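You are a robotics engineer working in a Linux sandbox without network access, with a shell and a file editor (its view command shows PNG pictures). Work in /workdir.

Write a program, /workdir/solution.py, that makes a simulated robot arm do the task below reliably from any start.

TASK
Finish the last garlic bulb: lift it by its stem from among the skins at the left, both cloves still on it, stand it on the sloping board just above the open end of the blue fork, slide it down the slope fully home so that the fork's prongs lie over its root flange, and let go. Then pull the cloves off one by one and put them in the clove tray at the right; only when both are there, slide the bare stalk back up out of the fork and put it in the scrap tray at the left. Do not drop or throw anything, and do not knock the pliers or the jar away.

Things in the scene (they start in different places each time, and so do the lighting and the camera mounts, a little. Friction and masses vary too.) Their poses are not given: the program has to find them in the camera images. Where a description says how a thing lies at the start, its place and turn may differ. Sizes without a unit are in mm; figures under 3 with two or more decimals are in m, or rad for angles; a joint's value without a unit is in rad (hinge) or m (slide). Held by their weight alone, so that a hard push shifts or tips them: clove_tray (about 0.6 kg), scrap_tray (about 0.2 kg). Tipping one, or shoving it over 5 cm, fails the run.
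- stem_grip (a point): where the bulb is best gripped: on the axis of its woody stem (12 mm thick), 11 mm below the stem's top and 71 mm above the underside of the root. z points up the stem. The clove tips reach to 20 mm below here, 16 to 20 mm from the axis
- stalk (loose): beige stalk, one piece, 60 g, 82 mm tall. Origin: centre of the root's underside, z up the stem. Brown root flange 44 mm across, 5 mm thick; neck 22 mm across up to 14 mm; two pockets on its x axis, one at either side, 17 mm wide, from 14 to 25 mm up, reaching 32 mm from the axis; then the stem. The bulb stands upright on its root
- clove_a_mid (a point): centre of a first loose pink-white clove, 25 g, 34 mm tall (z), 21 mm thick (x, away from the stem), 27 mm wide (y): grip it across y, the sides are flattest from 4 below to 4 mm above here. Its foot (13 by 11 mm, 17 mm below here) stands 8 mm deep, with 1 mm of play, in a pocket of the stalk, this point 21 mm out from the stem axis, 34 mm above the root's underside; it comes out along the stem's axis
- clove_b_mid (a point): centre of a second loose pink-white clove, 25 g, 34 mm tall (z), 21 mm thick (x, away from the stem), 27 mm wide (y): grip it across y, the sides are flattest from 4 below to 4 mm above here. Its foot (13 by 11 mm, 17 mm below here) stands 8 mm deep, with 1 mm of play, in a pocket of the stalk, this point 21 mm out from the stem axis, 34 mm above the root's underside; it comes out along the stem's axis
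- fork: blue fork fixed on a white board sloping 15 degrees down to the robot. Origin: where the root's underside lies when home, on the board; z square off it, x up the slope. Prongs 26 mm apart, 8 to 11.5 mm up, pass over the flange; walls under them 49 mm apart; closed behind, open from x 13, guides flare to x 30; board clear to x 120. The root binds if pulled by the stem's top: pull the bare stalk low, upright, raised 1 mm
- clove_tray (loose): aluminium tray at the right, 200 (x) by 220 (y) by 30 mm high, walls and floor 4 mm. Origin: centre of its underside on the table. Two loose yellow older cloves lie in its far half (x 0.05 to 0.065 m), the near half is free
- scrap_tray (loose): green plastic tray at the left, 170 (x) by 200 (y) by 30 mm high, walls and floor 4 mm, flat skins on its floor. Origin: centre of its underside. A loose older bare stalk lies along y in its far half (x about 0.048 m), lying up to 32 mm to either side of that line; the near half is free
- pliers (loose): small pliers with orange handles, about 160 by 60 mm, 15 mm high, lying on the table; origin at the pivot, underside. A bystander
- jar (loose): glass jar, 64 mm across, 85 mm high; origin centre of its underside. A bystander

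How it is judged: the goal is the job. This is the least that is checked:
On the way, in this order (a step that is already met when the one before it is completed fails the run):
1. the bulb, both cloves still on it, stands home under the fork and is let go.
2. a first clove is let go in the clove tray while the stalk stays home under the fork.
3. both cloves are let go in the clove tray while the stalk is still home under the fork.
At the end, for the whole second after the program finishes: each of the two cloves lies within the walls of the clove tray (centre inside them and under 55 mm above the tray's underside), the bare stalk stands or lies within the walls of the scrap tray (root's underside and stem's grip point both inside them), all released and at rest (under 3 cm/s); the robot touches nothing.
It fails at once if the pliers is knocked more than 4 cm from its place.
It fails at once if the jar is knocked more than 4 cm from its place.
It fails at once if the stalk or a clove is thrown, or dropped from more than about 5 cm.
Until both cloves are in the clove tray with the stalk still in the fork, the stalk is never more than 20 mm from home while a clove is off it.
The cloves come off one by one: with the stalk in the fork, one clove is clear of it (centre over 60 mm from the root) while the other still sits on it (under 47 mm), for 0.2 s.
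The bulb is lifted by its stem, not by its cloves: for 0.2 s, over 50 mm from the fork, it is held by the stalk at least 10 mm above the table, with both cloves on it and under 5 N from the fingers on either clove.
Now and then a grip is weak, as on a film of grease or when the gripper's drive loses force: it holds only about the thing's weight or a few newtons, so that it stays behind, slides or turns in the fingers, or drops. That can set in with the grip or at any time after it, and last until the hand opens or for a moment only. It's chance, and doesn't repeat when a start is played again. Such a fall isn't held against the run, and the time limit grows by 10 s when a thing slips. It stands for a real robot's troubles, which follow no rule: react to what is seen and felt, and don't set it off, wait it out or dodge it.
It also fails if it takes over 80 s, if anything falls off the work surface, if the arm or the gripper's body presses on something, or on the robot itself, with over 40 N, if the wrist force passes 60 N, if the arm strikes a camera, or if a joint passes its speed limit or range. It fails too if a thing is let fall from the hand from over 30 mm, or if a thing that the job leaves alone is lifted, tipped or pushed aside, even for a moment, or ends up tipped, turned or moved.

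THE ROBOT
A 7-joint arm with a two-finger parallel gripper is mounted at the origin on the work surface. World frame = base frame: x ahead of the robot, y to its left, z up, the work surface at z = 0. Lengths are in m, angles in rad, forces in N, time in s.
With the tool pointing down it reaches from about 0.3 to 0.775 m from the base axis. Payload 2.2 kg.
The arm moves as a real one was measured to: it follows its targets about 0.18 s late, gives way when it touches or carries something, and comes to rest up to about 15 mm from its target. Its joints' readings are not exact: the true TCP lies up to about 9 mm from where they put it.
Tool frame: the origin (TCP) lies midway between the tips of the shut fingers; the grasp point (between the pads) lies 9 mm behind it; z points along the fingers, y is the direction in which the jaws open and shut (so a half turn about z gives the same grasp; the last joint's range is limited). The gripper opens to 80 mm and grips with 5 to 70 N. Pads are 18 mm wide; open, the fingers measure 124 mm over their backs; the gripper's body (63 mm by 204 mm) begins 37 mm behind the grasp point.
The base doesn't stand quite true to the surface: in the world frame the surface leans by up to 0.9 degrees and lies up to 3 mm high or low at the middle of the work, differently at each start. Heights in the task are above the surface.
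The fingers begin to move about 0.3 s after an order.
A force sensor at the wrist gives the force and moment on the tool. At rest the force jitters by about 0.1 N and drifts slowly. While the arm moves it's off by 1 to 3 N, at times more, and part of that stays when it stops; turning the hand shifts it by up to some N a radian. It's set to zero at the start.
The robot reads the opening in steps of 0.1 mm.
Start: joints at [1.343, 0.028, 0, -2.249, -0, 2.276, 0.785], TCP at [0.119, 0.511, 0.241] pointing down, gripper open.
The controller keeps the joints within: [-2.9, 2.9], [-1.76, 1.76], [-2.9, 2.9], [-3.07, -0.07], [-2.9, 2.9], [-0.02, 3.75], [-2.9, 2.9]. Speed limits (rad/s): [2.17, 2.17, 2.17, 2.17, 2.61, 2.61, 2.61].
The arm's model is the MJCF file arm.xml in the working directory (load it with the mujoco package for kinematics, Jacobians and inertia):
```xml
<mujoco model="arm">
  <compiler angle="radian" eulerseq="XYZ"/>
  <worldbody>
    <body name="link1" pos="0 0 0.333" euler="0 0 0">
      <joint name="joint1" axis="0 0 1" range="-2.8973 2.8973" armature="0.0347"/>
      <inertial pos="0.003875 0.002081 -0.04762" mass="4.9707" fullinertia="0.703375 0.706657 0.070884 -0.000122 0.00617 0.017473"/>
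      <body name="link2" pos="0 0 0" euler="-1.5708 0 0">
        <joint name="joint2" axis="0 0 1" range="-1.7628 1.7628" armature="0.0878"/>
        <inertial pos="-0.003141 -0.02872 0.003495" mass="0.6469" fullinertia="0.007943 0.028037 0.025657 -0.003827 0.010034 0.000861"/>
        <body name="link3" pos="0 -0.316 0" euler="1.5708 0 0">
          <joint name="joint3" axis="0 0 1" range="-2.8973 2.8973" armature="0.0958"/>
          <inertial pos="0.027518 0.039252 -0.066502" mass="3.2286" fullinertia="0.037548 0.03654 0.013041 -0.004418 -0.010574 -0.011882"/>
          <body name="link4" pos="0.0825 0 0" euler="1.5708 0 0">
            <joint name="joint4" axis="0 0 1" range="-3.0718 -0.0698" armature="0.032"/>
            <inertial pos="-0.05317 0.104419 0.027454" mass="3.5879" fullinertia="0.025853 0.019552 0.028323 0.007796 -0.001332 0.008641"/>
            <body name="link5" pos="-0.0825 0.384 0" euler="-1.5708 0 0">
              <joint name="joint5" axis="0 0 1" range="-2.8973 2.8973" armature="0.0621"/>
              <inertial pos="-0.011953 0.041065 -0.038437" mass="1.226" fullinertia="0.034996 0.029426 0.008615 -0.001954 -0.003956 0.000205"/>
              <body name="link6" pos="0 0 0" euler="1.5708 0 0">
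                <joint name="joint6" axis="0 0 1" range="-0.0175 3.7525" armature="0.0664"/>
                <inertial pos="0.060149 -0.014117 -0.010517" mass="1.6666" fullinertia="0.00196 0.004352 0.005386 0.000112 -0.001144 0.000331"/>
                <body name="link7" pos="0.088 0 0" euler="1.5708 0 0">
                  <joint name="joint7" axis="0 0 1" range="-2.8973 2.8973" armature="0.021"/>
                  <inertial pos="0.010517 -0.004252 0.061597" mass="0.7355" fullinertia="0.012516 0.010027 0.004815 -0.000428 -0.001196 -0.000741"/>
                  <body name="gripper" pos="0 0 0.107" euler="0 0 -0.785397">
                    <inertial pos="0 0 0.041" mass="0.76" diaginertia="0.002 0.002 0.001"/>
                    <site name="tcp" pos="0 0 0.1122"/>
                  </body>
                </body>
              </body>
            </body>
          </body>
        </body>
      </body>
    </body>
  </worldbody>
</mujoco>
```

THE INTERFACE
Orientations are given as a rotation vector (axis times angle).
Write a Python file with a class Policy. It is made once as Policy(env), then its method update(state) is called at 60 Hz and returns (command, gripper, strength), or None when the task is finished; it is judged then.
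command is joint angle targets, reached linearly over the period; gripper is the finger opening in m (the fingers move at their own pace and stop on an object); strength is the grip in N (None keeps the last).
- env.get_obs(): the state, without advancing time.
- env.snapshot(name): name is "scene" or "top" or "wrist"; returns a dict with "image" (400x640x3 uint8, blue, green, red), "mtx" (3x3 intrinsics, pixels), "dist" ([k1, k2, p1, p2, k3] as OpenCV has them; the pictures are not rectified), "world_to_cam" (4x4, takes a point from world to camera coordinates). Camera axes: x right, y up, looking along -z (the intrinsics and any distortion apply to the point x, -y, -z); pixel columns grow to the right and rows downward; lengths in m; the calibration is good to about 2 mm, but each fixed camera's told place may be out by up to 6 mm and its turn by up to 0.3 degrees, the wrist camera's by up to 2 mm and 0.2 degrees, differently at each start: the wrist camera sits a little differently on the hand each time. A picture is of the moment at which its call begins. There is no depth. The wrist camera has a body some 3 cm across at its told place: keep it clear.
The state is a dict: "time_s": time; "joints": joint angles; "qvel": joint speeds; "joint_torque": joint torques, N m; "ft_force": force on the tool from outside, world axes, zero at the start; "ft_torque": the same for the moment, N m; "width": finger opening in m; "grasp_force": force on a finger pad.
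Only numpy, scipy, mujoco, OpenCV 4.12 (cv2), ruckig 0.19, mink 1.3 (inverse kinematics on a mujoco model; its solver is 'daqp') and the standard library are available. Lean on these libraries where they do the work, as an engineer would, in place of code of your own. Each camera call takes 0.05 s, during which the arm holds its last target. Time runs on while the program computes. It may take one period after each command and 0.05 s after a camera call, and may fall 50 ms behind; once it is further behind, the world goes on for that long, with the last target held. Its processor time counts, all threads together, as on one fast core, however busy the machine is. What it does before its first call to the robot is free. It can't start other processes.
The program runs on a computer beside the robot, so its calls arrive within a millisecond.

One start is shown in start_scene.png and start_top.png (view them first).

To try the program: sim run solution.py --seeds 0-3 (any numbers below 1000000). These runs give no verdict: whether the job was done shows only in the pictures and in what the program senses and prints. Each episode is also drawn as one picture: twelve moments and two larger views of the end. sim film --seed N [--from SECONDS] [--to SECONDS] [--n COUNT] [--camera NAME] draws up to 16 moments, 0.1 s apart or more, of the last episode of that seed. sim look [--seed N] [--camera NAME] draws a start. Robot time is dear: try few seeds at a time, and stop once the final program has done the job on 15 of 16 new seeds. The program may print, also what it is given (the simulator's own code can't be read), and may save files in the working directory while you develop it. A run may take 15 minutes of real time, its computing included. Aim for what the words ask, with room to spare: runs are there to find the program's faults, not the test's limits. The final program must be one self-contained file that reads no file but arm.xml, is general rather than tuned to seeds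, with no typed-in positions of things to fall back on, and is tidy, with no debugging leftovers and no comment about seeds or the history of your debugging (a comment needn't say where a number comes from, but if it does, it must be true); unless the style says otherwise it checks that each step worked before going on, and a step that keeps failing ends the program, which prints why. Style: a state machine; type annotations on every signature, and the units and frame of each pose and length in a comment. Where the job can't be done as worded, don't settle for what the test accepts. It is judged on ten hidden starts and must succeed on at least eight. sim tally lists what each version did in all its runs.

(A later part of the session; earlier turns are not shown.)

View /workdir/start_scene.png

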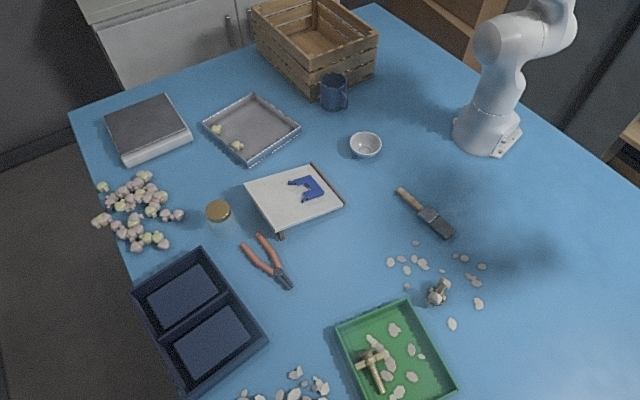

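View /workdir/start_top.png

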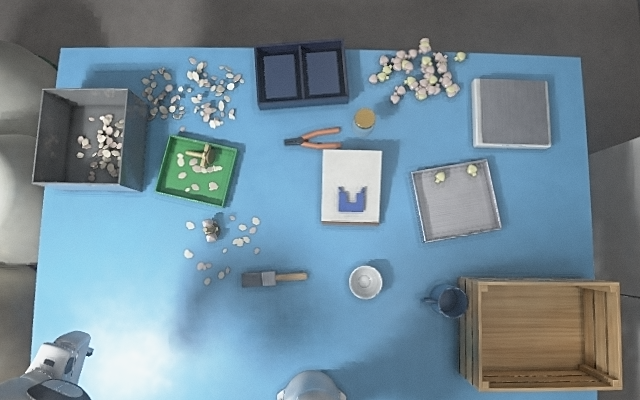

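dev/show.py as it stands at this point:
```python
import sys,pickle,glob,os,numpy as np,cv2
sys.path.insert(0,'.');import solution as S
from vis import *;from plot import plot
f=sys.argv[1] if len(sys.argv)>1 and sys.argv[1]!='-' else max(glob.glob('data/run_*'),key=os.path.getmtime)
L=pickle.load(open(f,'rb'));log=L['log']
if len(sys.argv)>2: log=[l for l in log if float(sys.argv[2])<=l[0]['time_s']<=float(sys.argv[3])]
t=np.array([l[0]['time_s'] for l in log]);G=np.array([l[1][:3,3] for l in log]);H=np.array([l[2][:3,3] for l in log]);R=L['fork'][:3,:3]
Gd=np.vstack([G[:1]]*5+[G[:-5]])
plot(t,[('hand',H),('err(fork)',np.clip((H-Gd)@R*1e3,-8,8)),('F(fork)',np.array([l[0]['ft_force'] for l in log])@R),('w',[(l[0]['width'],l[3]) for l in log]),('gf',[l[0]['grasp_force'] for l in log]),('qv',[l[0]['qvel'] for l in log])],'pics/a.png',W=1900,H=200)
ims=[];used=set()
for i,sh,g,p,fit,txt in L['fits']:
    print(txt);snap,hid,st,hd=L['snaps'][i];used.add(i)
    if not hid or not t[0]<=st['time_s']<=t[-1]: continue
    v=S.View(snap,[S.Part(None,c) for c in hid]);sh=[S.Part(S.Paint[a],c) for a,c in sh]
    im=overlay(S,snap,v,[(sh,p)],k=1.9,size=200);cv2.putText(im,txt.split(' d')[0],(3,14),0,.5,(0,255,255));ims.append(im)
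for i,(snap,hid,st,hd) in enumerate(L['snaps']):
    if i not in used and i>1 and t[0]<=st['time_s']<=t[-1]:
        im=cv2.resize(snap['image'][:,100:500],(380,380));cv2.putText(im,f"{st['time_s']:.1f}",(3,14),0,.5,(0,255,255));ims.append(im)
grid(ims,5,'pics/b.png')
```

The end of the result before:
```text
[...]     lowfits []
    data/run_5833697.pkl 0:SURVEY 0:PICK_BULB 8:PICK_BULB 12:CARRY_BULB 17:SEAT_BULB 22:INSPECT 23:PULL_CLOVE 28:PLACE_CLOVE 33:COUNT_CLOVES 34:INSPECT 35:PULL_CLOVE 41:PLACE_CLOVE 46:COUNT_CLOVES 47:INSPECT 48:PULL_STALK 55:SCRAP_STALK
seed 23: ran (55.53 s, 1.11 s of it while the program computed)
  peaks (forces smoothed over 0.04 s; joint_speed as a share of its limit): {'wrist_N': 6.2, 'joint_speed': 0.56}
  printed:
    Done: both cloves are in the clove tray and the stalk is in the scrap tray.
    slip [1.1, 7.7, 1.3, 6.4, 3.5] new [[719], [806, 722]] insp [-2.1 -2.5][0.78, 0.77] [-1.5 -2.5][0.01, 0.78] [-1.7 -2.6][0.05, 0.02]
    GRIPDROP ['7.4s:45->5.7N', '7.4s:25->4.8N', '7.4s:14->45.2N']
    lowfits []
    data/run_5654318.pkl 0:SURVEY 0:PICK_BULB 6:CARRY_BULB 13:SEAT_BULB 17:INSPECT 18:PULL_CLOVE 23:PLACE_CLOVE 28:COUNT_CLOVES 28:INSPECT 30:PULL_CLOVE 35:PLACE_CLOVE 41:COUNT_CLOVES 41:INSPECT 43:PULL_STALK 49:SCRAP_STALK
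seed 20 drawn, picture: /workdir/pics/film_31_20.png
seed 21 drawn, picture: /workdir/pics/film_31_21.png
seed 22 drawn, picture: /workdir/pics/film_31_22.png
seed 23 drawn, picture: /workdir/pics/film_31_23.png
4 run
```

```bash
cd /workdir && python dev/show.py data/run_5654318.pkl 3 18 | sed -n 4,36p
```

View /workdir/pics/b.png

View /workdir/pics/film_31_23.png

```text
2.0 CLOVE f0.89 d[ 1.8 -0.5  4.4] r[ 0.  -0.  -2.7]
3.2 CLOVE f0.93 d[-0.   0.2  0. ] r[ 0.1 -0.   0.6]
6.3 CLOVE f0.92 d[-0.1 -0.7 -0.1] r[ 0.1 -0.6  0. ]
6.3 CLOVE f0.92 d[-0.2 -0.8 -9.3] r[ 0.1 -0.6  0.1]
6.3 CLOVE f0.80 d[ -0.2  -1.  -14.9] r[ 0.1 -2.1 -0.1]
11.5 CLOVE f0.67 d[-0.2 -0.2  7.7] r[0.1 0.1 0.4]
11.5 CLOVE f0.67 d[-0.2 -0.3 -1.9] r[ 0.2 -0.1  0.3]
11.5 CLOVE f0.55 d[-0.2 -0.7 -9.1] r[ 0.1 -1.2  0.3]
11.5 CLOVE f0.62 d[-0.2 -0.4  7.7] r[0.1 0.3 0.2]
11.5 CLOVE f0.62 d[-0.2 -0.4 -2.1] r[0.1 0.3 0.2]
11.5 CLOVE f0.53 d[-0.1 -1.1 -8. ] r[ 0.  -1.6  0. ]
11.5 FORK f1.00 d[0.9 1.6 2.8] r[-0.1 -0.   0.4]
12.3 FORK f1.00 d[1.1 0.8 0.9] r[-0.1 -0.  -0.3]
12.3 CLOVE f0.73 d[-0.2  0.   0.6] r[ 0.1 -0.7  0.1]
12.3 CLOVE f0.69 d[-0.2 -0.2 -7.4] r[ 0.1 -1.   0.1]
12.3 CLOVE f0.63 d[ -0.2  -0.3 -11.8] r[ 0.1 -2.7 -0.1]
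12.3 CLOVE f0.65 d[-0.2  0.   0.7] r[ 0.1 -0.5 -0. ]
12.3 CLOVE f0.60 d[-0.2 -0.6 -3.8] r[ 0.  -2.2  0.1]
12.3 CLOVE f0.61 d[ -0.2  -0.7 -11.4] r[ 0. -3.  0.]
17.9 CLOVE f0.80 d[2.1 0.8 0. ] r[-0.   0.   0.5]
17.9 CLOVE f0.77 d[2.  0.2 0. ] r[-0.  0.  0.]
17.9 FORK f0.92 d[-0.9 -1.  -0. ] r[-0.  -0.   0.3]
24.3 METAL f0.91 d[ 7.2  1.1 11.2] r[-0.   0.   1.1]
28.4 METAL f0.97 d[-1.8 -2.1 -1.6] r[-0.  -0.  -0.1]
29.8 CLOVE f0.83 d[ 0.7  1.2 -0. ] r[0.  0.  2.9]
29.8 CLOVE f0.83 d[ 0.6  0.7 -0. ] r[0. 0. 1.]
29.8 FORK f0.98 d[-1. -1. -0.] r[-0.  -0.   0.5]
37.4 METAL f0.88 d[-0.3 -0.4  0. ] r[-0.  -0.   0.5]
41.1 METAL f0.97 d[ 0.2  0.3 -0. ] r[-0.  -0.  -0.6]
42.8 STALK f0.86 d[ 1.2  0.2 -0. ] r[0.  0.  1.3]
42.8 FORK f0.98 d[-1. -1.  0.] r[-0.  -0.   0.4]
48.8 STALK f0.64 d[ 0.  -0.9  2.7] r[-0.1 -1.1  0.1]
48.8 STALK f0.72 d[ 0.2 -1.  -3.6] r[-0.1 -0.9  0. ]
```

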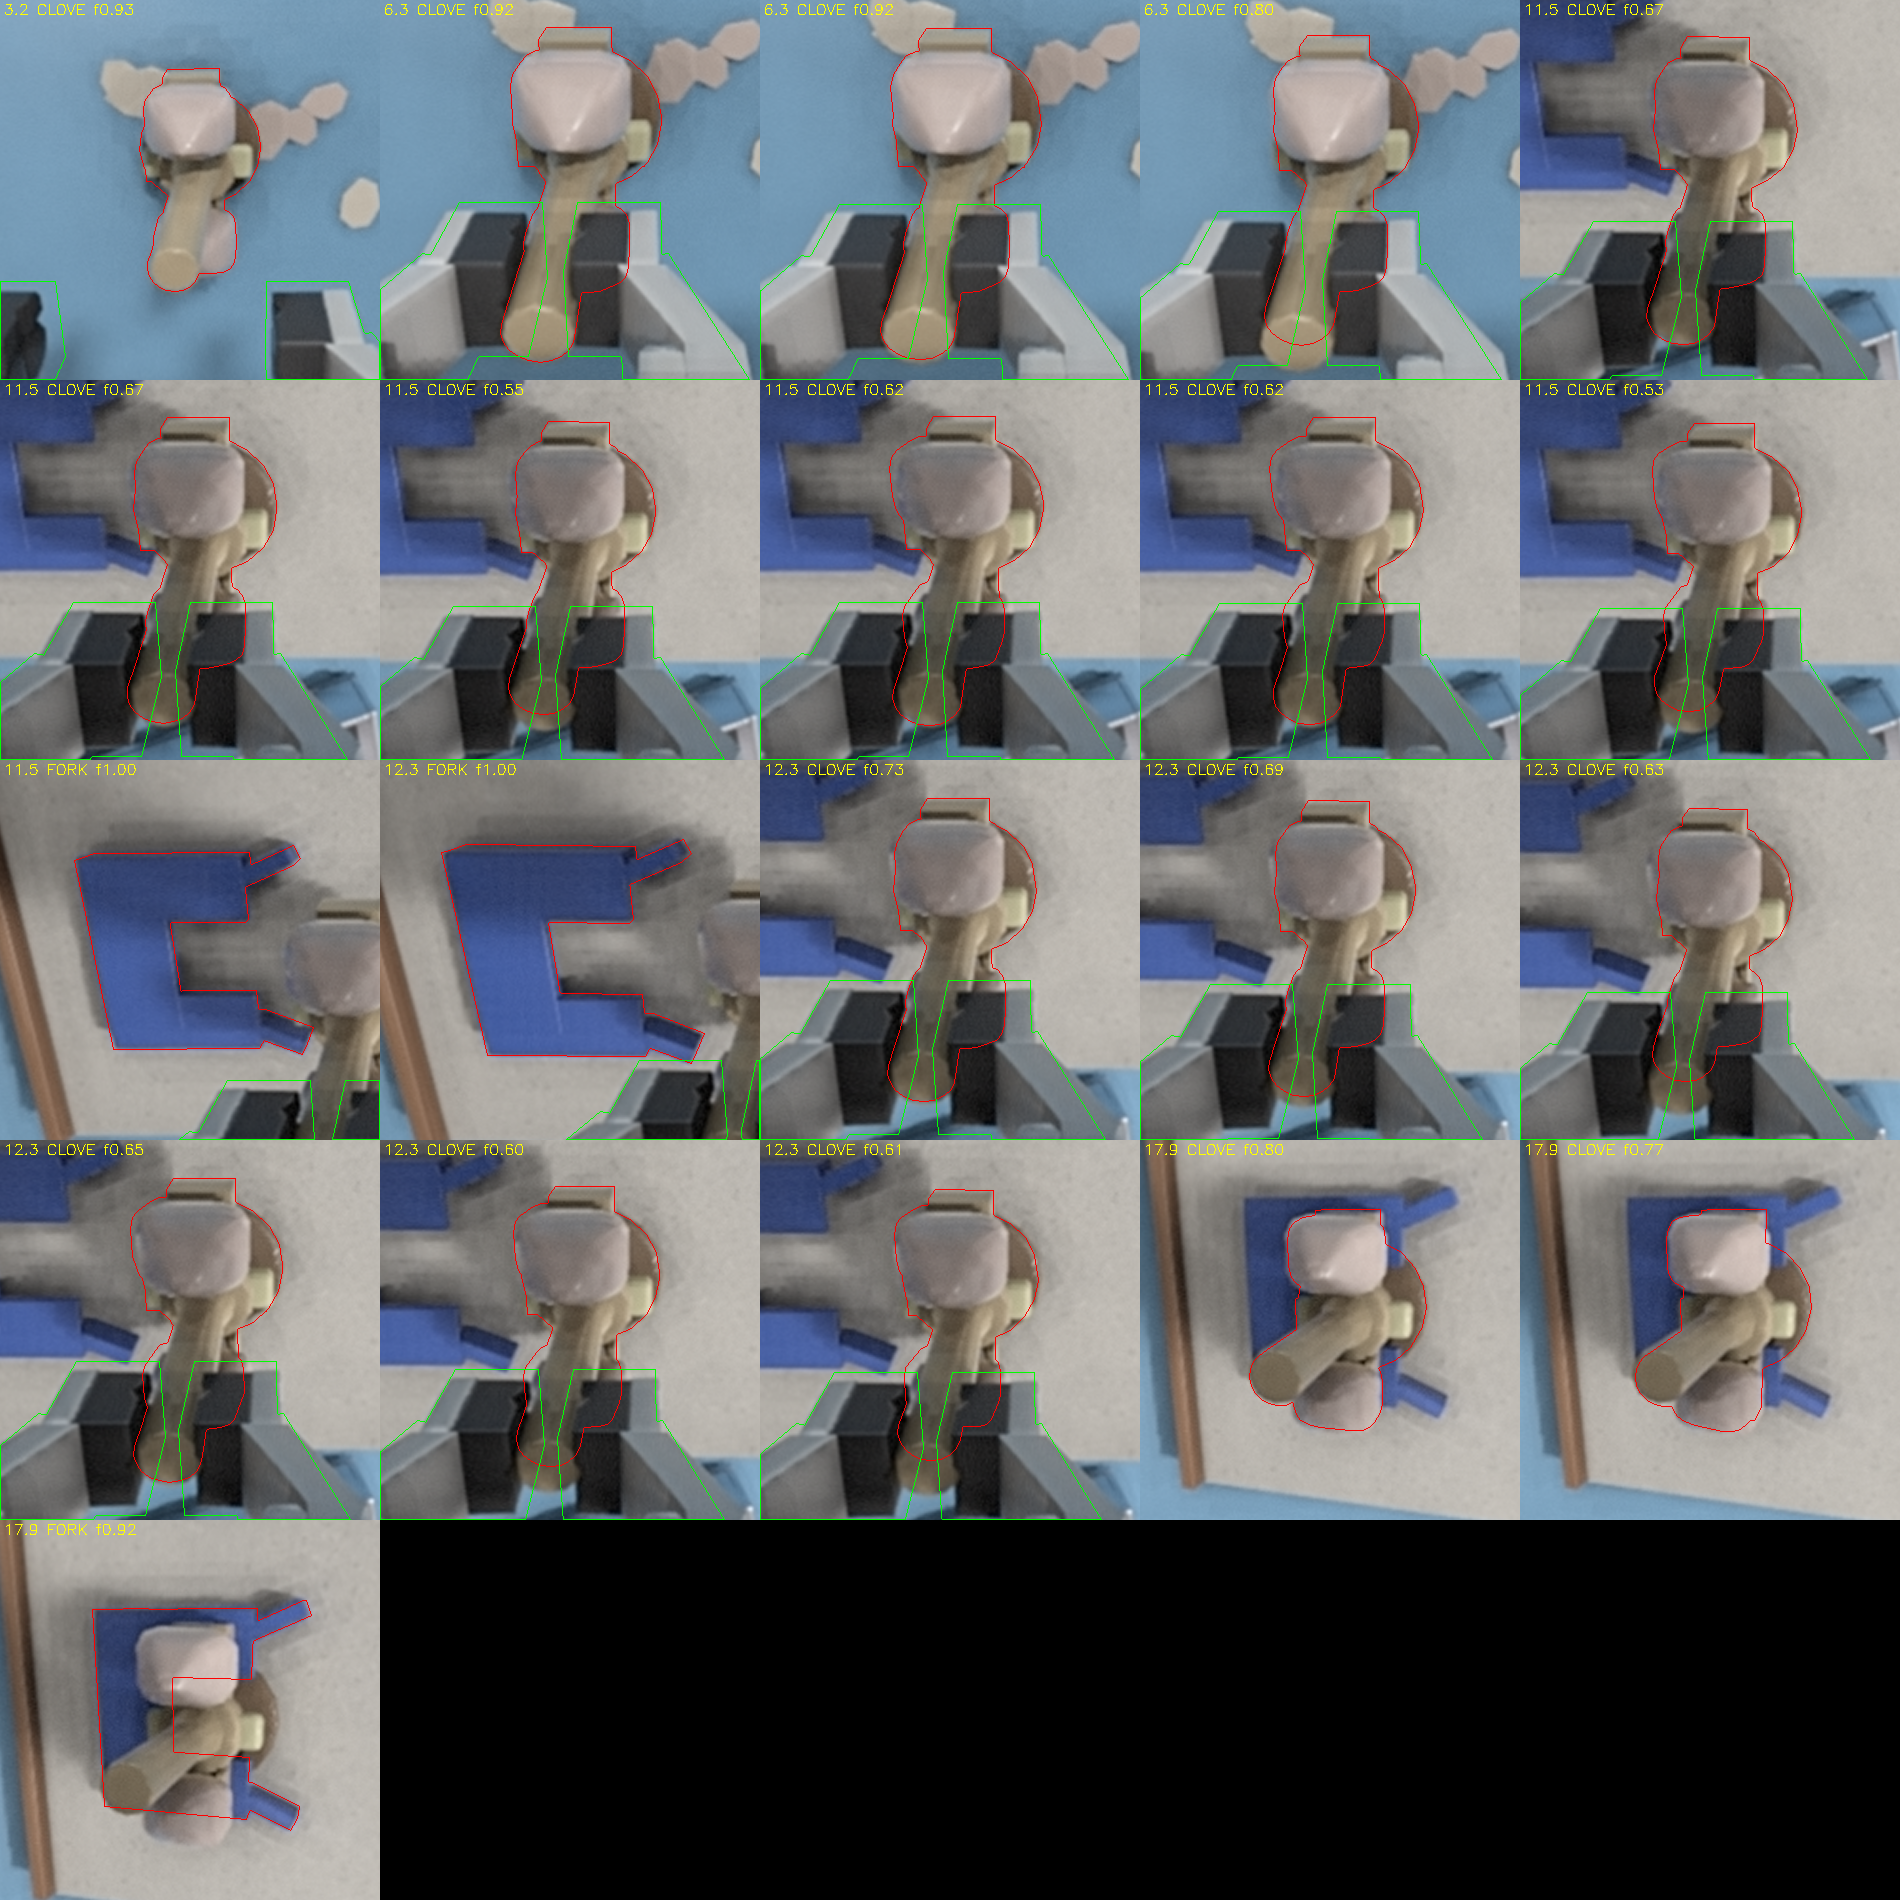

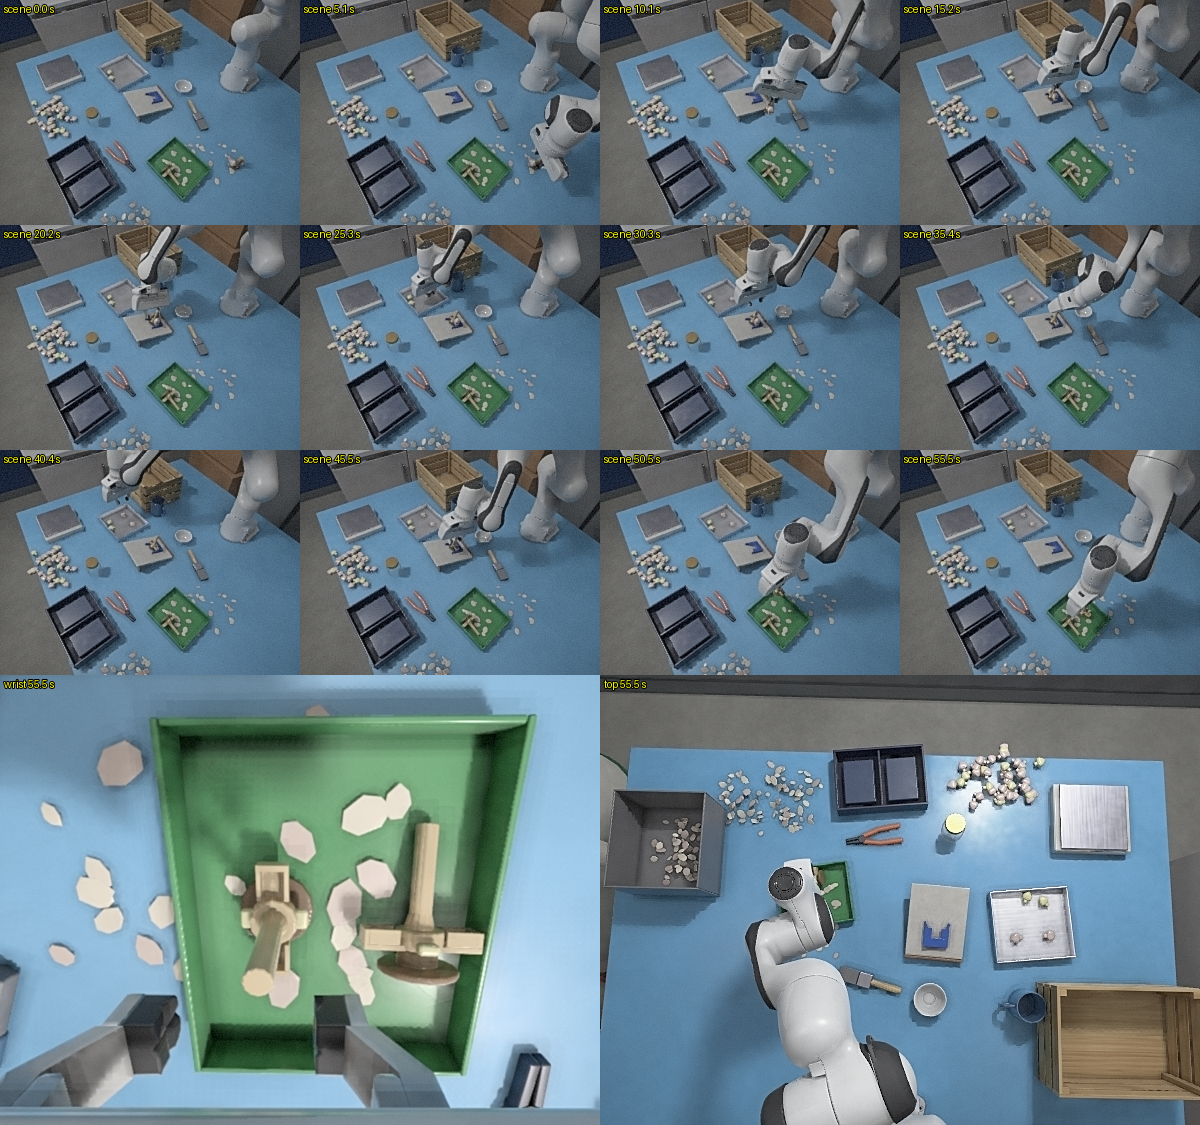

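```bash
cd /workdir && python - <<'E'
import pickle,numpy as np
np.set_printoptions(precision=2,suppress=True)
for f,a,b in(('data/run_5654318.pkl',7.3,7.75),('data/run_5833697.pkl',5.45,5.9)):
  L=pickle.load(open(f,'rb'))
  for l in L['log']:
    s=l[0]
    if a<s['time_s']<b: print(f"{s['time_s']:.3f} {s['grasp_force']:.1f} {s['width']*1e3:.1f}",np.array(s['ft_force']),l[2][:3,3]*1e3)
  print()
E
```

```text
7.317 45.0 10.9 [-0.81 -1.11 -1.32] [353.74 347.13 152.98]
7.333 45.0 10.9 [-0.71 -0.99 -1.57] [353.83 346.95 152.89]
7.350 45.0 10.9 [-1.18 -1.33 -1.14] [353.94 346.7  152.79]
7.367 45.0 10.9 [-0.84 -0.38 -1.16] [354.14 346.39 152.72]
7.383 45.0 10.9 [-0.87  0.06 -1.25] [354.38 345.98 152.65]
7.400 25.3 11.2 [-0.86  0.15 -1.23] [354.68 345.43 152.58]
7.417 14.2 11.4 [-0.58  0.23 -1.61] [355.03 344.75 152.51]
7.433 8.0 11.6 [-0.24  0.22 -1.74] [355.42 343.91 152.44]
7.450 5.7 11.7 [-0.87  0.36 -1.62] [355.88 342.92 152.4 ]
7.467 4.8 11.8 [-0.55  0.6  -0.92] [356.38 341.77 152.38]
7.483 45.2 11.0 [-0.21  0.62 -2.39] [356.92 340.45 152.37]
7.500 45.0 10.9 [-0.59  0.53 -1.81] [357.46 338.93 152.3 ]
7.517 45.0 10.8 [-0.54 -0.1  -1.65] [358.04 337.25 152.24]
7.533 45.0 10.8 [-0.52 -0.21 -1.85] [358.65 335.42 152.18]
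7.550 45.0 10.8 [-0.49 -0.39 -1.85] [359.29 333.45 152.14]
7.567 45.0 10.8 [-0.17  0.15 -2.34] [359.95 331.38 152.11]
7.583 45.0 10.8 [-0.15 -0.5  -1.39] [360.63 329.21 152.09]
7.600 45.0 10.8 [ 0.49 -1.01 -1.49] [361.32 326.96 152.07]
7.617 45.0 10.8 [ 0.7  -0.29 -0.65] [362.02 324.66 152.07]
7.633 45.0 10.8 [ 0.86 -0.88 -2.08] [362.71 322.34 152.08]
7.650 45.0 10.8 [ 1.28 -0.94 -1.72] [363.41 320.01 152.1 ]
7.667 45.0 10.8 [ 0.08 -0.97 -0.6 ] [364.09 317.67 152.12]
7.683 45.0 10.8 [ 0.32 -1.53 -1.29] [364.76 315.36 152.16]
7.700 45.0 10.8 [ 0.25 -0.98 -1.91] [365.42 313.07 152.21]
7.717 45.0 10.8 [-0.27 -0.45 -1.42] [366.07 310.8  152.26]
7.733 45.0 10.8 [-0.58 -1.04 -0.96] [366.7  308.57 152.32]

5.467 45.0 10.9 [0.11 0.55 0.67] [462.39 202.36  70.26]
5.483 45.0 10.9 [-0.08  0.39  0.61] [462.39 202.36  70.26]
5.500 45.0 10.9 [-0.06  0.35  0.52] [462.39 202.36  70.26]
5.517 45.0 10.9 [0.1  0.31 0.84] [462.39 202.36  70.26]
5.533 45.0 10.9 [-0.12  0.53  0.72] [462.39 202.36  70.26]
5.550 25.3 11.2 [ 0.38  0.75 -0.28] [462.38 202.36  70.26]
5.567 14.2 11.4 [ 0.05  0.65 -0.02] [462.37 202.35  70.26]
5.583 8.0 11.6 [0.05 0.7  0.01] [462.34 202.34  70.24]
5.600 5.6 11.7 [0.11 0.55 0.15] [462.31 202.33  70.24]
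5.617 4.7 11.8 [ 0.13  0.47 -0.12] [462.29 202.32  70.27]
5.633 4.3 11.8 [ 0.19  0.43 -0.19] [462.26 202.32  70.32]
5.650 4.1 11.8 [ 0.05  0.41 -0.2 ] [462.25 202.32  70.42]
5.667 4.0 11.8 [-0.3   0.79 -0.57] [462.23 202.32  70.58]
5.683 4.0 11.8 [-0.52  0.34 -0.62] [462.21 202.33  70.82]
5.700 4.0 11.8 [-0.1   0.27 -0.45] [462.21 202.36  71.16]
5.717 4.0 11.8 [-0.18 -0.2  -0.87] [462.21 202.4   71.61]
5.733 4.0 11.8 [ 0.34 -0.02 -0.97] [462.23 202.45  72.17]
5.750 4.0 11.8 [ 0.31  0.04 -0.71] [462.24 202.51  72.85]
5.767 3.9 11.8 [-0.34  0.08 -0.55] [462.27 202.58  73.63]
5.783 3.9 11.8 [-0.62  0.2  -0.59] [462.29 202.68  74.5 ]
5.800 3.9 11.8 [-0.2   0.04 -0.75] [462.31 202.8   75.46]
5.817 3.9 11.8 [ 0.25 -0.76 -0.68] [462.33 202.93  76.48]
5.833 3.9 11.8 [ 0.49 -0.45 -0.67] [462.35 203.07  77.55]
5.850 3.9 11.8 [ 0.12 -0.37 -0.38] [462.36 203.22  78.67]
5.867 3.9 11.8 [-0.03 -0.56  0.62] [462.36 203.36  79.8 ]
5.883 3.9 11.7 [ 0.05 -0.29  0.19] [462.36 203.51  80.94]
```

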